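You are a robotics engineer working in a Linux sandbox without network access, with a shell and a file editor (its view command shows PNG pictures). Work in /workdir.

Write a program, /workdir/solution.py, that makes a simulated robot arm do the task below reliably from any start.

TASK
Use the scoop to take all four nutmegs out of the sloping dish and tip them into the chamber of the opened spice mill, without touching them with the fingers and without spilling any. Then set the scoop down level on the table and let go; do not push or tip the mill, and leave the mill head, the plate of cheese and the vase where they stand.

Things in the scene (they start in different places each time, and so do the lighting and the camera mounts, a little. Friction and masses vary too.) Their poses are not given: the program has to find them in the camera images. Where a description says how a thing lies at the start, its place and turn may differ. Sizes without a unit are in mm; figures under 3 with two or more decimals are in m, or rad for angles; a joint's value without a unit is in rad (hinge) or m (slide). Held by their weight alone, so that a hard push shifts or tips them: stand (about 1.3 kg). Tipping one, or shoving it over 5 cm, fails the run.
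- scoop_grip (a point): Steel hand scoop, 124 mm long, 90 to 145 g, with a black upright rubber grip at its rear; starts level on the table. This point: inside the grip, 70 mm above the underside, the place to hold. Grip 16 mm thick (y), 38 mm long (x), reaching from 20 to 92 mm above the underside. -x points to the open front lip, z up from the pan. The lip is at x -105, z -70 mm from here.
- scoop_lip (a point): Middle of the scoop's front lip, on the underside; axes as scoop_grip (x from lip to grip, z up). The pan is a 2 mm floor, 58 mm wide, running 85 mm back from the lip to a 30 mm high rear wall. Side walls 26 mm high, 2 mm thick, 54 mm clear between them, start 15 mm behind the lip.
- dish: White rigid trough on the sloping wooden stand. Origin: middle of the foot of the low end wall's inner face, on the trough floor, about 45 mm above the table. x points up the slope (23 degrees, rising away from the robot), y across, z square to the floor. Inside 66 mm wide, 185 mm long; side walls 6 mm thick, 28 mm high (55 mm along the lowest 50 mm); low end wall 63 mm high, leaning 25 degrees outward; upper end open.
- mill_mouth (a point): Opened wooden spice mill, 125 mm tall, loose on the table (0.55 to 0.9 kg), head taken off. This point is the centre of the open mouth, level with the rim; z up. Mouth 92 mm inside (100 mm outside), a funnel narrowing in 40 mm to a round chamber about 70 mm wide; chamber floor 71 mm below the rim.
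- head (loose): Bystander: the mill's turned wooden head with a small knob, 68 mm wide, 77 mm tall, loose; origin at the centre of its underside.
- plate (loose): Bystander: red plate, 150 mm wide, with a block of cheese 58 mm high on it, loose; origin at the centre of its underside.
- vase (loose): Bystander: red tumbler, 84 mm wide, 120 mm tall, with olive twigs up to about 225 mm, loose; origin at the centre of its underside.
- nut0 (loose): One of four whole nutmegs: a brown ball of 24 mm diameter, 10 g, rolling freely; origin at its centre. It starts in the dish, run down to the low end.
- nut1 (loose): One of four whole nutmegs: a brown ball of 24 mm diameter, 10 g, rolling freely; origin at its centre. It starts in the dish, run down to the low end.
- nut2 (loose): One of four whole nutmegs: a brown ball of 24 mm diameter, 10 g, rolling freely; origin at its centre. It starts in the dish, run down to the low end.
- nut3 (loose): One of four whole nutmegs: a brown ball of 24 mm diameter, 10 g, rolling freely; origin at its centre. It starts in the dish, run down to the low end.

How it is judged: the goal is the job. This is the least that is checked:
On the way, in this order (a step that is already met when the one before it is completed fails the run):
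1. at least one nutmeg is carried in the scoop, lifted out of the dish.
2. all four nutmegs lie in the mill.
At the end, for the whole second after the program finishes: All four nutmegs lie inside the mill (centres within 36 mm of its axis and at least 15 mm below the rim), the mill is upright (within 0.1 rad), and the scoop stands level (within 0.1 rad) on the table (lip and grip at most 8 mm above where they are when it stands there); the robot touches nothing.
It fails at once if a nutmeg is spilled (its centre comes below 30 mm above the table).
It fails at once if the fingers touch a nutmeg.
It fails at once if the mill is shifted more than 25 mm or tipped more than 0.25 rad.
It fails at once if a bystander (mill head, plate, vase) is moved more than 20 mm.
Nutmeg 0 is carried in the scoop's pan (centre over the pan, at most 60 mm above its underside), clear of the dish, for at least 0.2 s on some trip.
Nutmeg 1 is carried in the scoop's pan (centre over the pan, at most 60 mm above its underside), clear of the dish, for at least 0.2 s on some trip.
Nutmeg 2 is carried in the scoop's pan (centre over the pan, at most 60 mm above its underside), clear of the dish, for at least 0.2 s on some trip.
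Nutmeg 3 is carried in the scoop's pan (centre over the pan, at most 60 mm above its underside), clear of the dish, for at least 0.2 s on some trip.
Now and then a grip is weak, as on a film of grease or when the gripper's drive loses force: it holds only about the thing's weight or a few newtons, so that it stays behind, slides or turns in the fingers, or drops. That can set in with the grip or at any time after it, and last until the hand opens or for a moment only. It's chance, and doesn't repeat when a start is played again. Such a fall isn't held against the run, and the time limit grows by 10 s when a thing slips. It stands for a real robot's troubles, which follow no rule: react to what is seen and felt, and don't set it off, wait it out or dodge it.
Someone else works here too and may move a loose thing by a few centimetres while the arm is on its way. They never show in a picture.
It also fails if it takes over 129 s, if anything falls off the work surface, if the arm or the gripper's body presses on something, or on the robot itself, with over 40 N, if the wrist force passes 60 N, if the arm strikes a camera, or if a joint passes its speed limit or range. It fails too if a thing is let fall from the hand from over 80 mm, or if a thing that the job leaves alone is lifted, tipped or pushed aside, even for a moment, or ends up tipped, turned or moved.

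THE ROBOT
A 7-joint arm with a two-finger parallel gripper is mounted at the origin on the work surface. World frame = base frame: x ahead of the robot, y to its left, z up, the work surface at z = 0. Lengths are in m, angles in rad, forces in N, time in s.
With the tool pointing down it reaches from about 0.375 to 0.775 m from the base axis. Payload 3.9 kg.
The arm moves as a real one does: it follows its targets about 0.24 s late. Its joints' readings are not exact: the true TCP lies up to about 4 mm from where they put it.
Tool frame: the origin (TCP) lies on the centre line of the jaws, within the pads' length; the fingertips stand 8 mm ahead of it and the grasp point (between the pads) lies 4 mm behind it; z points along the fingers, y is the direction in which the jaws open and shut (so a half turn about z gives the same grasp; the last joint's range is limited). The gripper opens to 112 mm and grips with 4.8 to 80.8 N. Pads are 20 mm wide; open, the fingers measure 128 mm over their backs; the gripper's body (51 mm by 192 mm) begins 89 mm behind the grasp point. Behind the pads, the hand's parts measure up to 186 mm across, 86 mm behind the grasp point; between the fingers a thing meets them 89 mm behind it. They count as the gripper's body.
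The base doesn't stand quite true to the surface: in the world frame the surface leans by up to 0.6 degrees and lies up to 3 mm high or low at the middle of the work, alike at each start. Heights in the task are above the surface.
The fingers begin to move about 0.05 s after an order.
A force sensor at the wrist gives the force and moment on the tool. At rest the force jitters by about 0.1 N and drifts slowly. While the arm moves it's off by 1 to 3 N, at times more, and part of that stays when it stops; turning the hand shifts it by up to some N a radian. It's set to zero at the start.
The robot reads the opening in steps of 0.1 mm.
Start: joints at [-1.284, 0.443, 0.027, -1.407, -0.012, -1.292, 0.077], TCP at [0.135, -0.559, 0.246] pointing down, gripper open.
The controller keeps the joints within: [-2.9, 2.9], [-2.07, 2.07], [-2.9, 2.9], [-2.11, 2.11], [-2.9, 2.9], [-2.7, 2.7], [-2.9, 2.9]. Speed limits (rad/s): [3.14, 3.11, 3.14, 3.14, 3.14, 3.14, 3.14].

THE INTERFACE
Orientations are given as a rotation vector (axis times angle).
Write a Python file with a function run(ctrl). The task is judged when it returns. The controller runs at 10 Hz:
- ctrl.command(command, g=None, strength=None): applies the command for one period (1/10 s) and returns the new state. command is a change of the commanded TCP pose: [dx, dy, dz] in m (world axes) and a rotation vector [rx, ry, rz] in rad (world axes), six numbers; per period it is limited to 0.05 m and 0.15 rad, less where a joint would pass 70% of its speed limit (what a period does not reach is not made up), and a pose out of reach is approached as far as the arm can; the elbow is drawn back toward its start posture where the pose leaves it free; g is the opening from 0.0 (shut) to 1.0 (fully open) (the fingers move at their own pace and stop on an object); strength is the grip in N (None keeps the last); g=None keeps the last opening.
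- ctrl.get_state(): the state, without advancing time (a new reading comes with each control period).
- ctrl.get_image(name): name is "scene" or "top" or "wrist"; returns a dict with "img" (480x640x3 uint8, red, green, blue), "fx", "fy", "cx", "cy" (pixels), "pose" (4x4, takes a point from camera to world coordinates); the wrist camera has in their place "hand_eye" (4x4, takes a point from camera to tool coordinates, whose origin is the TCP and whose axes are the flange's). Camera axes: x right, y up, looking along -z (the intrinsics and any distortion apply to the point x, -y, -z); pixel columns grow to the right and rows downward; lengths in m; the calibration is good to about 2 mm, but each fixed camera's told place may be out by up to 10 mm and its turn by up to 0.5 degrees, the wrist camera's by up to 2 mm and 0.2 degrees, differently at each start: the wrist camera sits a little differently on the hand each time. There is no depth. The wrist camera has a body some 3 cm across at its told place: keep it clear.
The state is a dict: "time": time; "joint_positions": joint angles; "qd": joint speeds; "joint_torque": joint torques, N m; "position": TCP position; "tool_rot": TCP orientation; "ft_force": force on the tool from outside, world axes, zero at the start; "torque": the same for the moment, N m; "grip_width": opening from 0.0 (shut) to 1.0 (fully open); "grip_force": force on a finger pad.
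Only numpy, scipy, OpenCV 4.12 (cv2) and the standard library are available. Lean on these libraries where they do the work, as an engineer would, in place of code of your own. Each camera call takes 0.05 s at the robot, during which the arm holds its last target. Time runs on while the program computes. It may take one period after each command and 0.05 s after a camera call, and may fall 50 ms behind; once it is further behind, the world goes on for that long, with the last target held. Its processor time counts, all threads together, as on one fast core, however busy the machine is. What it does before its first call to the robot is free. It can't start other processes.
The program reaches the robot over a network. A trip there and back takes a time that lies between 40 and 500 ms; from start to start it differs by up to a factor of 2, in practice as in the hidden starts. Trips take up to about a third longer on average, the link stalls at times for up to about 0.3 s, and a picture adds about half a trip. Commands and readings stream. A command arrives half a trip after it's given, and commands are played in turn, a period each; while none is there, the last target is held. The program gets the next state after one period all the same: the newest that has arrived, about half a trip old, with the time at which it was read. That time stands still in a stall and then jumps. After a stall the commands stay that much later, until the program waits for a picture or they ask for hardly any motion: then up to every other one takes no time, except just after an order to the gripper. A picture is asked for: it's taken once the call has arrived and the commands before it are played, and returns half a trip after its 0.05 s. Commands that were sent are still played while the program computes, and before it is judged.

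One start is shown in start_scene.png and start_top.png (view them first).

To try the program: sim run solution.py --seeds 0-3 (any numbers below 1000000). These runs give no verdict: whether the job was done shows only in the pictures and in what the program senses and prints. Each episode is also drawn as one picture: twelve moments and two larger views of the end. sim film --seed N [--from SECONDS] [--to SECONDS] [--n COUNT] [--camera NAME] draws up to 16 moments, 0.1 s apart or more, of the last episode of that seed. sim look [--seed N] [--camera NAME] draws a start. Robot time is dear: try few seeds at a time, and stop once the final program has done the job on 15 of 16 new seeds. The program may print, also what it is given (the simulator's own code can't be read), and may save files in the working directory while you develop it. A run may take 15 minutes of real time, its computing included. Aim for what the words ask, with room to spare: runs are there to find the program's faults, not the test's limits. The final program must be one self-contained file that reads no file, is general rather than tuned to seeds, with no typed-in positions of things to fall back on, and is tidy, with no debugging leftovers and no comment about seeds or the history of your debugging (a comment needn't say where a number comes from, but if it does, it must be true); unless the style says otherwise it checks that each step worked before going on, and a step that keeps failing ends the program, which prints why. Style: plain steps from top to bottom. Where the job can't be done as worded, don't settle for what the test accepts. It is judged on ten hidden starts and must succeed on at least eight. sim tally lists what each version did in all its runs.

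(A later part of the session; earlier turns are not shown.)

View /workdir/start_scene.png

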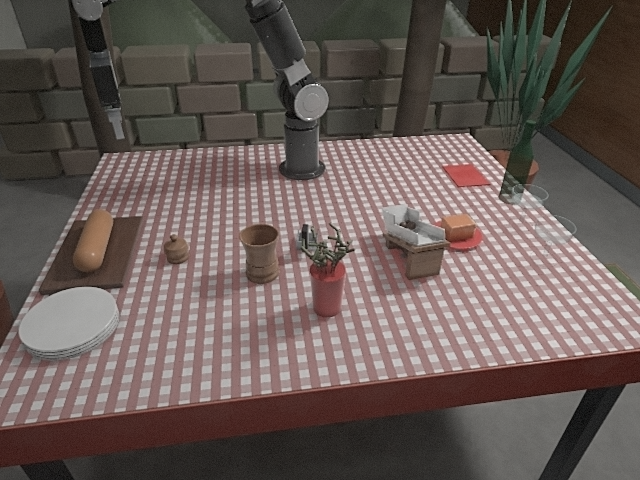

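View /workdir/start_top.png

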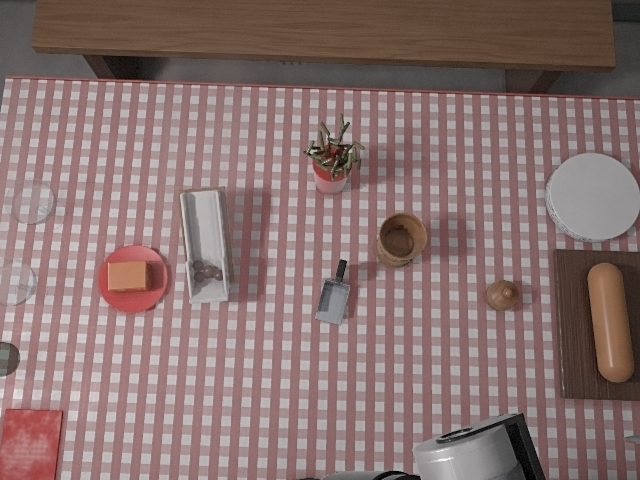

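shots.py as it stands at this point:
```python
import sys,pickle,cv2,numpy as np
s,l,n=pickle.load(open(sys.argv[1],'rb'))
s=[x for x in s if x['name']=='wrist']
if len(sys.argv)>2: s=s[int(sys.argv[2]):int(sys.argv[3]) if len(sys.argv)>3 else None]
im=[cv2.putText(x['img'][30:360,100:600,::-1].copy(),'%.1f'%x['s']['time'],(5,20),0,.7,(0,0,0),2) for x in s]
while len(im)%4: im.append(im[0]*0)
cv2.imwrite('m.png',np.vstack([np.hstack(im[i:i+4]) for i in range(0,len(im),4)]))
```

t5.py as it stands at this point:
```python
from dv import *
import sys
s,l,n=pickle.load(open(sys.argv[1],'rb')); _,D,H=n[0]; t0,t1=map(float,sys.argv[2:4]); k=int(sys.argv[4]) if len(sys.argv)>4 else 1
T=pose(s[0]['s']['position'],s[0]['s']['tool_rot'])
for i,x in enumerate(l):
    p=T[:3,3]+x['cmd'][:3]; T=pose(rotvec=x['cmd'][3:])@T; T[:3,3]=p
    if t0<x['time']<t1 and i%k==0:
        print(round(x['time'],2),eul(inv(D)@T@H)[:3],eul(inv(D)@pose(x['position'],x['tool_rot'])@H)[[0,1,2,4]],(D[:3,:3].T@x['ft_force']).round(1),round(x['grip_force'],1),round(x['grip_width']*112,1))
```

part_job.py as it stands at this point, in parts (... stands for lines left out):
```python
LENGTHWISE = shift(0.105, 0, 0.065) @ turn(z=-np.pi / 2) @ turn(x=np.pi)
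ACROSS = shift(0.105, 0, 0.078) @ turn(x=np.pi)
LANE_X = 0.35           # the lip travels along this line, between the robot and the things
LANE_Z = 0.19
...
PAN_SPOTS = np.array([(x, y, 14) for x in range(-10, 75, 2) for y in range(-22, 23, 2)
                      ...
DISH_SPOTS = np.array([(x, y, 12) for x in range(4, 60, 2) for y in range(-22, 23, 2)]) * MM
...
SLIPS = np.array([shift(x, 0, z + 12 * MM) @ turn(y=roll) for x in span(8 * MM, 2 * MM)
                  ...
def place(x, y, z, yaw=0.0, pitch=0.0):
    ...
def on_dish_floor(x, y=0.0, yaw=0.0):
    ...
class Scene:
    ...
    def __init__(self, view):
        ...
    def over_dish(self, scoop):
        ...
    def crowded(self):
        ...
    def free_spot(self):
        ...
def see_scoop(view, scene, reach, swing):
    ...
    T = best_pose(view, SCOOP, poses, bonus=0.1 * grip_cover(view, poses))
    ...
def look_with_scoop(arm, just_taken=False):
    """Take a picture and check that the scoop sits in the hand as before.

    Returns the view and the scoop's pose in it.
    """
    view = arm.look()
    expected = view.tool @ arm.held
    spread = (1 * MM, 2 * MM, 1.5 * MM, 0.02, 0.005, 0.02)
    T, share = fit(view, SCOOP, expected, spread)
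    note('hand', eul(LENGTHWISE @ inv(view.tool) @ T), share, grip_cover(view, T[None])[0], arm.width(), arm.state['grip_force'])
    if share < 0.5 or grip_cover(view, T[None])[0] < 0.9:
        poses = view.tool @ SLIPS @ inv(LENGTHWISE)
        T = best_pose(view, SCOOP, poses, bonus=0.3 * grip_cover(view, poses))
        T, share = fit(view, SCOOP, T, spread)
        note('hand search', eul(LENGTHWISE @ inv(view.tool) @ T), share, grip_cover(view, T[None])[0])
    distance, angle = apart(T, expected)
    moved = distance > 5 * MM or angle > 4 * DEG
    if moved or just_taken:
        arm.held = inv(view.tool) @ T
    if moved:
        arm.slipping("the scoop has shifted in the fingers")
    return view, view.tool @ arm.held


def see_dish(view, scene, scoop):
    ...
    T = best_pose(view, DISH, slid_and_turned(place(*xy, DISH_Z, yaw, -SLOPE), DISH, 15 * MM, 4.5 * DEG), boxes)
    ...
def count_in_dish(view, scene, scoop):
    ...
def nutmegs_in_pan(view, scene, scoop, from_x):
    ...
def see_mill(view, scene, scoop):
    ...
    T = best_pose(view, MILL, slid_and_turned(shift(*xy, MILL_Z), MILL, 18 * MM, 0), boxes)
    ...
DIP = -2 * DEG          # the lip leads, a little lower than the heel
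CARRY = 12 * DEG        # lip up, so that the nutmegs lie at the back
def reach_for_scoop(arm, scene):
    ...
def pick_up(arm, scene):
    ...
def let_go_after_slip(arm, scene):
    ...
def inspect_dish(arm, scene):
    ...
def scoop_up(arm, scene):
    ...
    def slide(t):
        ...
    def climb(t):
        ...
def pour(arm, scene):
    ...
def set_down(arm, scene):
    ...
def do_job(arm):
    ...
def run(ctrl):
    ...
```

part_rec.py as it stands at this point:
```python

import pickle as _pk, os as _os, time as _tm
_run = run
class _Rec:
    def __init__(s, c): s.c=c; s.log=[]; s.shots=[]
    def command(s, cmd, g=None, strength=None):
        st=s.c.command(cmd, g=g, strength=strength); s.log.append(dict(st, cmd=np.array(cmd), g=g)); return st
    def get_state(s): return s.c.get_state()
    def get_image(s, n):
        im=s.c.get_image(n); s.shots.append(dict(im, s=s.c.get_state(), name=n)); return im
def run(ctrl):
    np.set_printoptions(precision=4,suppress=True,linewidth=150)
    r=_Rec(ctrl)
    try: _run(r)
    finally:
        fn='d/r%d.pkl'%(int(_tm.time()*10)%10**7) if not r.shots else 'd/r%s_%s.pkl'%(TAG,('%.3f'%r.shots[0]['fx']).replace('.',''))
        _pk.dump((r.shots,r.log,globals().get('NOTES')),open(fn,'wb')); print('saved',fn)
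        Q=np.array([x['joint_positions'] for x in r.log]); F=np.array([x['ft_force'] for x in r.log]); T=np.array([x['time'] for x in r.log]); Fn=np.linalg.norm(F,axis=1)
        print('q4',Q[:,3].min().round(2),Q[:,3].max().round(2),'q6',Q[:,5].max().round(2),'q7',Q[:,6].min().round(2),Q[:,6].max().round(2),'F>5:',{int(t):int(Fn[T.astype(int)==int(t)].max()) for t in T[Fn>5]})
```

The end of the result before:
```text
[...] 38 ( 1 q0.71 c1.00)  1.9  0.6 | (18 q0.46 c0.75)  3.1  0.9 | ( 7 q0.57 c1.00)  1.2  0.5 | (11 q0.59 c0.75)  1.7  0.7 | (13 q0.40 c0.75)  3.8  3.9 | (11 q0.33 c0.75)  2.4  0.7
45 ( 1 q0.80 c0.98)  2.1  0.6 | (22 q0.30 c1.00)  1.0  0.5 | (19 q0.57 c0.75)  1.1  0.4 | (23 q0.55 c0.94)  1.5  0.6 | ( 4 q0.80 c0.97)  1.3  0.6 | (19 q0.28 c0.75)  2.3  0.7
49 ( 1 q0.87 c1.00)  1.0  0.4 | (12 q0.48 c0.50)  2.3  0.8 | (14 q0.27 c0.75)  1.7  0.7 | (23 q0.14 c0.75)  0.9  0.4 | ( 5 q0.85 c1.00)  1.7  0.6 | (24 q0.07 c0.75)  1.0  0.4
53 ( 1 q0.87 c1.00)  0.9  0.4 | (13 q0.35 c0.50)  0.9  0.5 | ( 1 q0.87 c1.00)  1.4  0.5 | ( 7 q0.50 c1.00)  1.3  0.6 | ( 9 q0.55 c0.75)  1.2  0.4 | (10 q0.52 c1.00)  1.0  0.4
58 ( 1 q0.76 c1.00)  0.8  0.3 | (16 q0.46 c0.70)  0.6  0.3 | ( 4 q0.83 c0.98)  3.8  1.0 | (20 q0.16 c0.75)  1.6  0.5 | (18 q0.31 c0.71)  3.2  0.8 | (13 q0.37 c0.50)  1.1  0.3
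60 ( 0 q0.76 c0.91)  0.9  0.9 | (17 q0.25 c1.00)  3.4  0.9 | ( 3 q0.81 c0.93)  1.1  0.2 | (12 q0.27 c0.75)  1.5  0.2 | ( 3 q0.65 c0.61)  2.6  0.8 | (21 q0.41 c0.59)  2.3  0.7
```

```bash
cd /workdir; sed -i 's/if share < 0.5 or grip_cover/if share < 0.6 or grip_cover/' part_job.py; sh mk.sh; sim run dev.py --seeds 13,15,17,34 2>&1 | tee out1.txt | cut -c1-170
```

```text
seed 13: ran (82.71 s, 0.7 s of it while the program computed)
  peaks (forces smoothed over 0.04 s; joint_speed as a share of its limit): {'wrist_N': 13.75, 'joint_speed': 0.34}; upsets: ['scoop was moved 32 mm at 5.3 s']
  printed:
    0.0 top 0.77 0.649 0.691 0.263 [ 412. -156.   -4.] [472.  64.   8.] [612. 224.] [ 0.668 -0.008]
    4.3 twigs [ 0.66  -0.016] 0.355
    4.3 scoop [460.1  51.5   0.    9.5  -0.    0. ] 0.579 0.901 0.953125
    6.6 scoop [436.3  32.8   0.    4.4  -0.   -0. ] 0.435 0.697 0.22767857
    8.5 twigs [ 0.66 -0.02] 0.371
    8.5 scoop [441.   20.5   0.    9.2   0.    0. ] 0.723 0.829 0.9933036
    10.8 scoop [440.   22.5   0.    9.3   0.    0. ] 0.646 0.718 0.96428573
    13.2 closed 0.015 59.933
    20.0 twigs [ 0.632 -0.008] 0.268
    20.0 scoop [332.3  36.8  -0.   -0.6  -0.    0. ] 0.735 0.795 0.890625
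    22.6 scoop [331.4  35.6  -0.    0.1  -0.    0. ] 0.771 0.819 0.97321427
    25.1 closed 0.037 59.997
    26.9 hand [-1.8  0.  -0.1  0.  -0.   0.5] 0.747 1.0 0.037 60.0
    30.3 hand [-2.2  0.1 -0.1  0.1  0.   0.6] 0.819 1.0 0.037 59.999
    30.3 dish [ 400.2 -166.9   46.1   -4.8  -23.3   -0.1] 0.634 0.93
    30.3 in dish [[20, 0], [32, 20], [8, 20], [8, -22]]
    33.1 hand [-2.2  0.1  0.2  0.1  0.1  0.7] 0.785 1.0 0.037 59.997
    33.1 dish [ 401.  -167.    45.4   -4.5  -23.3   -0.3] 0.631
    38.0 floor -1.6
    45.7 hand [-2.   0.3 -0.6  0.  -0.   0.7] 0.654 1.0 0.037 60.001
    45.7 pan [[-4, -18], [-4, 14], [36, 16], [36, -8]]
    49.3 wall [-19.8  -0.5  44.5   0.   26.9  -0.1]
    50.6 hand [-2.5  0.2  0.  -0.1  0.   0.7] 0.713 1.0 0.037 60.001
    50.6 pan [[48, -8], [70, -8], [46, 16], [68, 16]]
    54.2 hand [-2.1  0.2 -0.  -0.   0.   0.6] 0.823 1.0 0.037 60.002
    54.2 pan [[48, -6], [70, -8], [46, 16], [68, 16]]
    54.2 in dish []
    58.1 hand [-2.   0.2 -0.4 -0.  -0.   0.5] 0.84 0.9754464 0.037 60.002
    58.1 mill [602.4 218.9 125.3] 0.745 0.958
    61.8 hand [-2.2  0.   0.3 -0.1 -0.   0.5] 0.827 1.0 0.037 60.002
    61.8 mill [602.4 215.2 125.1] 0.412 1.0
    67.1 hand [-2.2 -0.1  0.4  0.  -0.   0.7] 0.81 1.0 0.037 59.999
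    67.1 pan []
    78.1 table [330.   23.6   0.7  -0.    0.   -0.1]
    81.1 scoop [329.8  24.9  -0.    0.4  -0.    0. ] 0.722 0.714 0.81473213
    done: the dish is empty and 4 nutmegs were tipped into the mill
    saved d/rv_640371.pkl
    q4 -2.08 -0.77 q6 -0.43 q7 -0.02 2.13 F>5: {13: 8, 38: 9, 49: 6, 78: 13}
seed 15: ran (121.05 s, 1.18 s of it while the program computed)
  peaks (forces smoothed over 0.04 s; joint_speed as a share of its limit): {'wrist_N': 12.42, 'joint_speed': 0.34}
  printed:
    0.0 top 0.677 0.648 0.67 0.216 [528. 176.  -4.] [456.   0.   8.] [ 596. -220.] [ 0.66  -0.028]
    4.3 twigs [ 0.668 -0.028] 0.321
    4.3 scoop [455.1   0.3   0.    5.8  -0.    0. ] 0.614 0.847 0.7987235
    6.6 scoop [453.1  -3.5  -0.    6.6   0.    0. ] 0.594 0.686 0.8895089
    9.1 closed 0.015 59.995
    16.5 twigs [ 0.648 -0.032] 0.219
    16.5 scoop [338.7 -22.7  -0.    1.9  -0.    0. ] 0.607 0.726 0.6802455
    18.9 scoop [336.8 -23.4  -0.    2.   -0.    0. ] 0.68 0.7 0.75
    21.6 closed 0.037 59.911
    23.4 hand [-0.3  0.6  0.2 -0.7  0.   0.8] 0.796 1.0 0.037 59.877
    27.7 hand [-0.2  0.3  0.8 -0.4  0.   1.1] 0.838 1.0 0.037 59.879
    27.7 dish [529.9 172.7  48.1  -8.4 -23.2   0.1] 0.629 0.928
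    27.7 in dish [[8, -22], [10, 20], [20, 0], [32, 20]]
    31.0 hand [-0.3  0.4  0.9 -0.6 -0.   1.1] 0.787 0.99497765 0.037 59.881
    31.0 dish [529.4 171.   47.9  -8.4 -23.2   0.1] 0.707
    36.1 floor -2.0
    43.9 hand [ 0.   0.7  0.1 -0.6  0.   1.1] 0.693 1.0 0.037 59.871
    43.9 pan [[6, -18], [-6, 2], [62, 14], [4, 22]]
    48.3 wall [-21.1  -0.6  44.4  -0.   27.   -0.1]
    49.8 hand [-0.1  0.7  0.4 -0.6  0.   1.1] 0.699 1.0 0.037 59.87
    49.8 pan [[6, -18], [2, 22], [-8, 2]]
    52.0 wall [-20.7  -1.2  43.6   0.   27.1  -0.2]
    53.5 hand [-0.2  0.6  0.4 -0.6  0.1  1.1] 0.694 1.0 0.037 59.873
    53.5 pan [[8, -18], [2, 22], [-8, 2]]
    56.0 wall [-20.6  -1.5  43.2  -0.   27.1  -0.2]
    60.6 hand [ 0.3  0.3 -0.3 -0.5 -0.   0.7] 0.819 1.0 0.037 59.978
    60.6 pan [[54, 2], [72, -12], [70, 14]]
    60.6 in dish [[8, 2]]
    64.9 hand [-0.1  0.2  0.3 -0.5 -0.   0.9] 0.823 1.0 0.037 59.978
    64.9 mill [ 603.3 -226.4  124.7] 0.769 0.931
    68.7 hand [ 0.1  0.1  0.3 -0.4 -0.   1. ] 0.833 1.0 0.037 59.978
    68.7 mill [ 602.6 -233.2  124.9] 0.355 0.755
    73.9 hand [ 0.6 -0.1  0.3 -0.3  0.1  0.9] 0.881 0.9982213 0.037 59.995
    73.9 pan []
    81.9 hand [ 0.3 -0.1 -0.1 -0.2  0.   0.8] 0.823 1.0 0.037 59.995
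    81.9 dish [529.9 173.4  48.9  -8.5 -23.1  -0.1] 0.693 0.91
    81.9 in dish [[8, -2]]
    85.1 hand [ 0.6 -0.3  0.2 -0.1  0.1  0.9] 0.775 1.0 0.037 59.995
    85.1 dish [528.3 172.7  47.2  -8.8 -23.1   0. ] 0.693
    89.7 floor -0.6
    97.5 hand [ 0.8  0.1 -0.5 -0.2  0.1  0.9] 0.748 1.0 0.037 59.994
    97.5 pan [[-2, 0]]
    101.3 wall [-19.9  -0.6  44.4  -0.   27.   -0.1]
    102.8 hand [-0.2 -0.1  0.3 -0.3  0.   0.9] 0.787 1.0 0.037 59.995
    102.8 pan []
    107.1 hand [ 0.7 -0.2 -0.2 -0.2  0.1  0.7] 0.839 1.0 0.037 59.995
    107.1 pan []
    107.1 in dish []
    109.4 hand [ 0.4 -0.1 -0.2 -0.2 -0.   0.9] 0.799 1.0 0.037 59.995
    109.4 dish [529.6 173.3  49.9  -8.6 -23.1  -0.2] 0.709 0.89
    109.4 in dish []
    116.2 table [330.1 -30.4   1.5   0.   -0.   -0.1]
    119.5 scoop [332.1 -28.3  -0.    1.   -0.    0. ] 0.727 0.849 0.9240374
    done: the dish is empty and 3 nutmegs were tipped into the mill
    saved d/rv_640371.pkl
    q4 -2.0 -0.65 q6 -0.53 q7 -0.01 2.74 F>5: {36: 11, 48: 5, 89: 6, 90: 10, 101: 6, 116: 12}
seed 17: ran (82.83 s, 0.75 s of it while the program computed)
  peaks (forces smoothed over 0.04 s; joint_speed as a share of its limit): {'wrist_N': 10.39, 'joint_speed': 0.34}
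  printed:
    0.0 top 0.795 0.579 0.779 0.28 [416. 176.   0.] [404.  -8.  16.] [ 508. -180.] [ 0.64  -0.008]
    3.7 twigs [ 0.644 -0.024] 0.35
    3.7 scoop [420.5 -25.1  -0.   21.9   0.    0. ] 0.617 0.905 0.7751116
    5.9 scoop [418.  -22.7   0.   20.4  -0.    0. ] 0.604 0.676 0.88616073
    8.2 closed 0.015 59.848
    8.8 s: the grip lost its force
    12.7 twigs [ 0.652 -0.02 ] 0.337
    12.7 scoop [421.2 -21.9   0.   20.2   0.    0. ] 0.657 0.905 0.84228516
    14.8 scoop [420.8 -20.1  -0.   19.3   0.    0. ] 0.624 0.749 0.97991073
    17.1 closed 0.015 59.987
    23.8 twigs [ 0.632 -0.02 ] 0.359
    23.8 scoop [330.3  -2.3   0.    0.3   0.    0. ] 0.757 0.832 0.83757675
    26.0 scoop [329.1  -3.   -0.    0.4   0.   -0. ] 0.748 0.865 0.97209823
    28.4 closed 0.037 59.997
    30.1 hand [-0.8  0.3 -0.2 -0.1 -0.   0.4] 0.868 1.0 0.037 59.997
    33.9 hand [-1.   0.2 -0.1 -0.   0.   0.6] 0.89 1.0 0.037 59.997
    33.9 dish [428.8 165.6  45.6  -2.9 -23.1   0.1] 0.641 0.917
    33.9 in dish [[8, 22], [8, -20], [32, 22], [18, 0]]
    36.8 hand [-0.9  0.4 -0.4 -0.1  0.   0.5] 0.809 0.9933036 0.037 59.995
    36.8 dish [429.4 162.8  45.7  -1.1 -23.2  -0.6] 0.631
    40.9 floor 0.1
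    48.6 hand [-0.3  0.5 -0.3 -0.1  0.   0.7] 0.819 1.0 0.037 60.002
    48.6 pan [[-4, 10], [36, -10], [-4, -18], [36, 16]]
    52.1 wall [-19.7  -0.4  44.4  -0.   26.9  -0.1]
    53.3 hand [-0.6  0.6 -0.7 -0.1 -0.   0.6] 0.805 1.0 0.037 60.0
    53.3 pan [[48, -10], [70, -8], [48, 16], [70, 14]]
    57.0 hand [-0.8  0.1 -0.   0.  -0.   0.6] 0.868 1.0 0.037 60.001
    57.0 pan [[48, -8], [70, -6], [46, 16], [68, 16]]
    57.0 in dish []
    60.6 hand [-1.   0.3  0.1 -0.2 -0.1  0.6] 0.864 0.9912807 0.037 60.001
    60.6 mill [ 522.1 -193.2  124.8] 0.79 0.903
    63.7 hand [-1.2 -0.2  0.6  0.  -0.   0.7] 0.843 1.0 0.037 60.001
    63.7 mill [ 521.7 -195.2  125. ] 0.406 0.9
    68.8 hand [-1.  -0.1  0.8 -0.1  0.   0.7] 0.852 1.0 0.037 60.0
    68.8 pan []
    78.6 table [330.1 -16.6   0.5   0.   -0.   -0.1]
    81.3 scoop [330.2 -16.3   0.    0.3   0.   -0. ] 0.68 0.751 0.8203125
    done: the dish is empty and 4 nutmegs were tipped into the mill
    saved d/rv_640371.pkl
    q4 -2.05 -0.96 q6 -0.42 q7 -0.26 2.5 F>5: {7: 5, 17: 5, 41: 7, 52: 5, 78: 10}
seed 34: ran (41.25 s, 1.07 s of it while the program computed)
  peaks (forces smoothed over 0.04 s; joint_speed as a share of its limit): {'wrist_N': 4.36, 'joint_speed': 0.34}
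  printed:
    0.0 top 0.683 0.603 0.731 0.263 [420. 204.   4.] [428. -12.  -8.] [ 496. -160.] [ 0.684 -0.032]
    3.7 twigs [ 0.668 -0.036] 0.363
    3.7 scoop [431.4  -7.2  -0.   -6.5   0.    0. ] 0.71 0.887 0.7885045
    6.0 scoop [428.   -8.   -0.   -6.3   0.    0. ] 0.661 0.645 0.66015625
    8.2 closed 0.015 59.928
    15.0 twigs [ 0.652 -0.048] 0.14
    15.0 scoop [336.3  24.7  -0.    0.2  -0.   -0. ] 0.683 0.739 0.75
    17.4 scoop [335.6  25.1  -0.   -0.2  -0.   -0. ] 0.714 0.827 0.84375
    20.0 closed 0.037 59.998
    21.7 hand [ 0.2 -0.6 -0.   0.2  0.  -0.8] 0.888 0.75 0.037 59.999
    21.7 hand search [ 0.2 -0.6 -0.   0.2  0.  -0.8] 0.888 0.75
    25.7 hand [ 0.  -0.4 -0.1  0.1  0.  -0.6] 0.902 0.7541504 0.037 59.998
    25.7 hand search [-0.4  0.4 -2.1  0.1  0.   0.5] 0.88 0.9386161
    25.7 dish [425.7 216.6  45.7   2.1 -22.9  -0.2] 0.682 0.942
    25.7 in dish [[8, 20], [18, 0], [30, 20], [8, -20]]
    28.6 hand [-0.2 -0.6 -0.1  0.1  0.  -0.8] 0.861 0.75 0.037 59.997
    28.6 hand search [-0.   6.4 -2.4 -0.5  0.2 11.5] 0.648 0.73186386
    28.6 s: the scoop has shifted in the fingers
    33.6 twigs [ 0.668 -0.012] 0.117
    33.6 scoop in dish [67.  -4.8  0.1  1.3  0.2 -0.1] 0.793 0.51339287
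    33.6 scoop [484.4 364.5   0.   34.6   0.    0. ] 0.311 0.0 0.5
    35.1 twigs [ 0.668 -0.012] 0.116
    35.1 scoop in dish [67.5 -5.1  0.2  1.6  0.1 -0.1] 0.85 0.5058594
    35.1 scoop [492.1 357.3   0.   46.1   0.    0. ] 0.284 0.0 0.4330357
    36.6 twigs [ 0.668 -0.012] 0.121
    36.6 scoop in dish [66.5 -5.3  0.2  1.5  0.1 -0.2] 0.784 0.50223213
    36.6 scoop [482.9 364.5   0.   34.6   0.    0. ] 0.305 0.0 0.5
    38.1 twigs [ 0.668 -0.012] 0.123
    38.1 scoop in dish [66.9 -2.   0.   0.1  0.1  0.1] 0.852 0.5740792
    38.1 scoop [482.9 366.    0.   34.6   0.    0. ] 0.304 0.0 0.4732143
    39.6 twigs [ 0.668 -0.012] 0.121
    39.6 scoop in dish [66.8 -2.2  0.1  0.1  0.1  0.1] 0.887 0.5364118
    39.6 scoop [482.9 366.    0.   34.6   0.    0. ] 0.304 0.0 0.47544643
    stopped: the scoop is not to be found upright and at rest
    saved d/rv_640371.pkl
    q4 -2.02 -1.41 q6 -0.62 q7 0.06 2.5 F>5: {}
seed 13 drawn, picture: /workdir/pics/film_8_13.png
seed 15 drawn, picture: /workdir/pics/film_8_15.png
seed 17 drawn, picture: /workdir/pics/film_8_17.png
seed 34 drawn, picture: /workdir/pics/film_8_34.png
4 run
```

```bash
cd /workdir; mv d/rv_640371.pkl d/s34a.pkl; sed -i "s/('%.3f'%r.shots\[0\]\['fx'\]).replace('.','')/('%.5f'%r.shots[0]['pose'][0,3])[2:]/" part_rec.py; python3 shots.py d/s34a.pkl 0 8; sim film --seed 15 --from 43 --to 61 --n 6 --camera wrist;  sim film --seed 15 --from 97 --to 108 --n 6 --camera wrist
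```

View /workdir/m.png

```text
picture: /workdir/pics/part_1_15.png
picture: /workdir/pics/part_2_15.png
```

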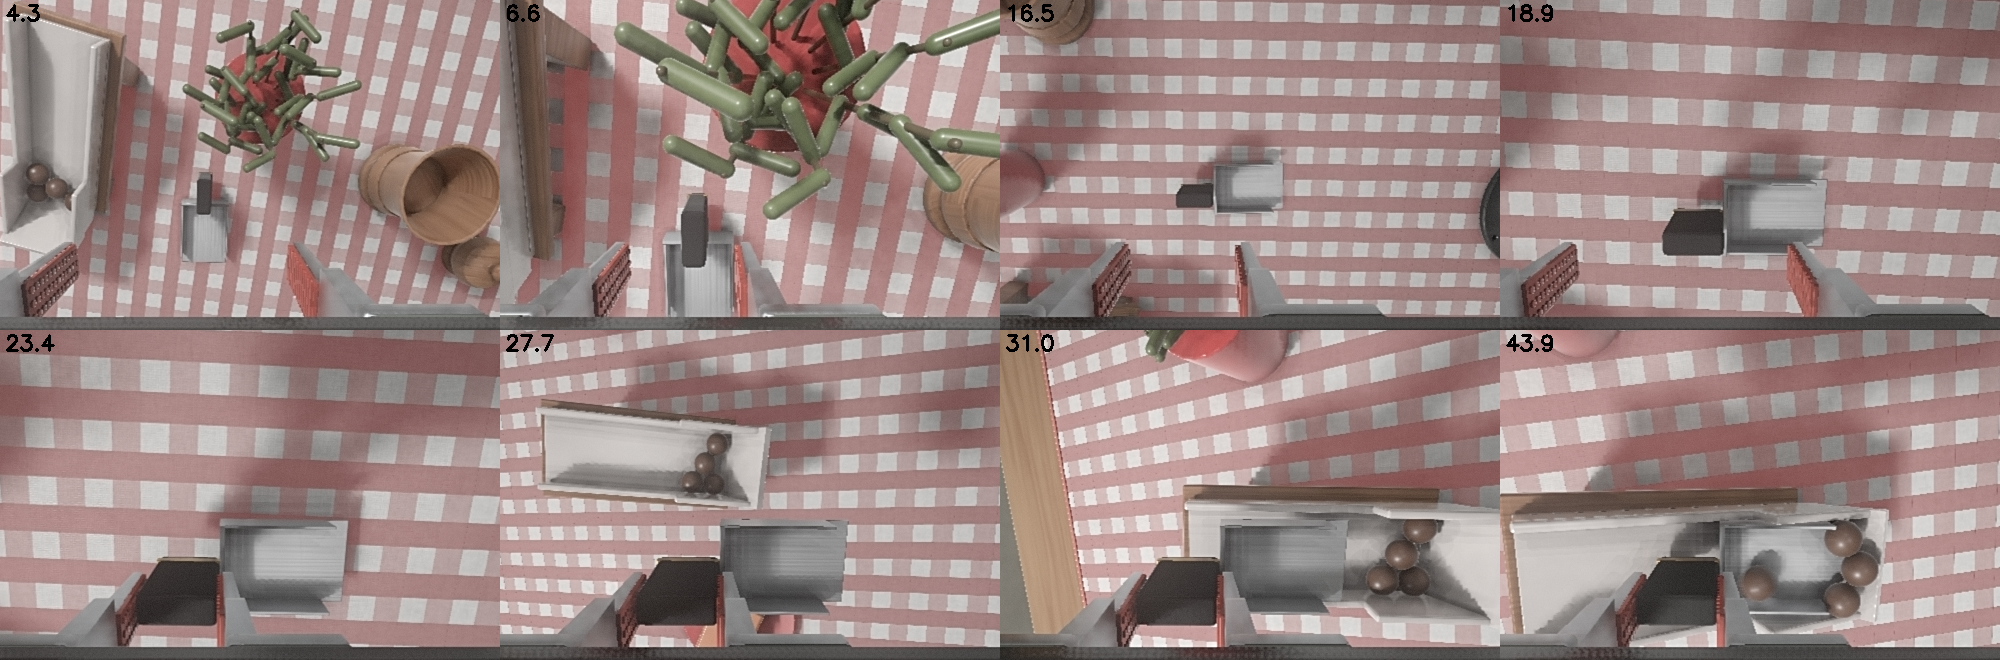

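```bash
cd /workdir; mv d/s34a.pkl d/s15a.pkl; sim film --seed 15 --from 38.6 --to 43.4 --n 12 --camera wrist; python3 t5.py d/s15a.pkl 36 44 2; python3 shots.py d/s15a.pkl 7 23
```

View /workdir/pics/part_3_15.png

View /workdir/m.png

```text
picture: /workdir/pics/part_3_15.png
36.15 [70.1 -0.   7. ] [70.5 -0.5 -0.1 -2. ] [-0.2 -0.3  2.5] 60.0 37.5
36.2 [70.1 -0.   7. ] [70.5 -0.4 -0.2 -2. ] [-0.2 -0.3  3.5] 60.0 37.5
36.56 [70.1 -0.   7. ] [70.8 -0.6 -0.7 -2. ] [ 0.1 -1.   9.5] 60.2 37.5
36.73 [69.3 -0.   6.8] [70.9 -0.6 -0.8 -2. ] [ 0.1 -1.1 11.4] 60.3 37.5
36.94 [67.  -0.   6.3] [70.7 -0.4 -0.4 -2. ] [ 1.4 -1.9  5.8] 60.0 37.5
37.1 [63.4 -0.   5.5] [69.1 -0.1  2.  -1.9] [-0.4  0.2 -0.5] 59.9 37.5
37.24 [59.  -0.   4.4] [69.7  0.   4.9 -1.9] [-0.2 -0.  -0.8] 59.9 37.5
37.51 [54.2 -0.   3.3] [71.1  0.4  7.5 -2.1] [-0.1  0.  -0.6] 59.9 37.5
37.73 [49.3 -0.   2.2] [66.3 -1.   7.3 -1.9] [-0.2 -0.1 -0.6] 59.9 37.5
37.96 [44.4 -0.   1.5] [61.9 -0.2  5.9 -1.9] [-0.  -0.  -0.5] 59.9 37.5
38.05 [39.6 -0.   1.5] [59.8  0.   5.4 -1.9] [ 0.1 -0.3 -0.7] 59.9 37.5
38.31 [34.7 -0.   1.5] [53.8  0.2  3.9 -1.9] [-0.2 -0.1 -0.5] 59.9 37.5
38.54 [29.8 -0.   1.5] [48.4 -0.2  2.6 -2. ] [ 0.1  0.3 -0.5] 59.9 37.5
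38.73 [24.9 -0.   1.5] [44.1 -0.3  2.2 -2. ] [-0.2  0.  -0.5] 59.9 37.5
38.89 [20.1 -0.   1.5] [40.1 -0.3  2.1 -2. ] [-0.1  0.2 -0.7] 59.9 37.5
39.08 [15.7 -0.   1.5] [35.5 -0.3  2.  -2. ] [ 0.2  0.3 -0.8] 59.9 37.5
39.32 [12.1 -0.   1.5] [29.8 -0.4  2.  -2. ] [-0.4  0.1 -1. ] 59.9 37.5
39.44 [ 9.9 -0.   1.5] [26.7 -0.4  2.1 -2. ] [ 0.1  0.1 -0.7] 59.9 37.5
39.7 [ 9.1 -0.   1.5] [20.8 -0.2  2.1 -2. ] [ 0.2  0.2 -0.3] 59.9 37.5
39.93 [ 8.7 -0.   2.1] [15.7 -0.5  2.  -2. ] [ 0.6 -0.1 -0.8] 59.9 37.5
40.11 [ 7.6 -0.   3.9] [13.1 -0.4  2.1 -2. ] [ 0.6  0.  -1.1] 59.9 37.5
40.36 [ 6.  -0.   6.7] [10.  -0.4  2.1 -2. ] [ 0.3  0.1 -1.2] 59.9 37.5
40.52 [ 4.1 -0.  10.1] [ 9.6 -0.5  2.1 -2. ] [ 0.1  0.1 -1.1] 59.9 37.5
40.7 [ 1.9 -0.  13.7] [ 9.6 -1.   2.4 -2. ] [ 0.8  0.7 -1.3] 59.9 37.5
40.92 [-0.2 -0.  17.3] [ 6.4 -1.   4.7 -0.9] [ 0.4  0.2 -0.8] 59.9 37.5
41.15 [-2.3 -0.  20.9] [ 6.  -0.5  8.1  0.7] [ 0.1  0.1 -1.2] 59.9 37.5
41.25 [-4.4 -0.  24.5] [ 5.8 -0.4 10.3  1.5] [ 0.2  0.3 -1.2] 59.9 37.5
41.53 [-6.5 -0.  28.2] [ 4.2  0.  16.6  4.4] [ 0.3  0.1 -0.9] 59.9 37.5
41.73 [-8.6 -0.  31.8] [ 0.5 -0.5 18.5  7. ] [-0.  0. -1.] 59.9 37.5
41.94 [-10.7  -0.   35.4] [-2.1 -0.6 21.8  9.6] [-0.4 -0.1 -1.1] 59.9 37.5
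42.16 [-12.7  -0.   38.8] [-4.3 -0.5 25.6 12.3] [-0.1  0.2 -1.2] 59.9 37.5
42.3 [-14.3  -0.   41.6] [-5.9 -0.5 28.  14.2] [-0.2 -0.  -1.3] 59.9 37.5
42.5 [-15.4  -0.   43.4] [-7.9 -0.5 31.6 16.8] [-0.4 -0.2 -1.1] 59.9 37.5
42.73 [-15.8  -0.   44. ] [-10.4  -0.5  35.8  20. ] [-0.6 -0.1 -0.9] 59.9 37.5
42.96 [-15.8  -0.   44. ] [-12.5  -0.5  39.4  23. ] [-0.3 -0.2 -1.2] 59.9 37.5
43.11 [-15.8  -0.   44. ] [-13.7  -0.5  41.3  24.6] [-0.2 -0.2 -1.3] 59.9 37.5
```

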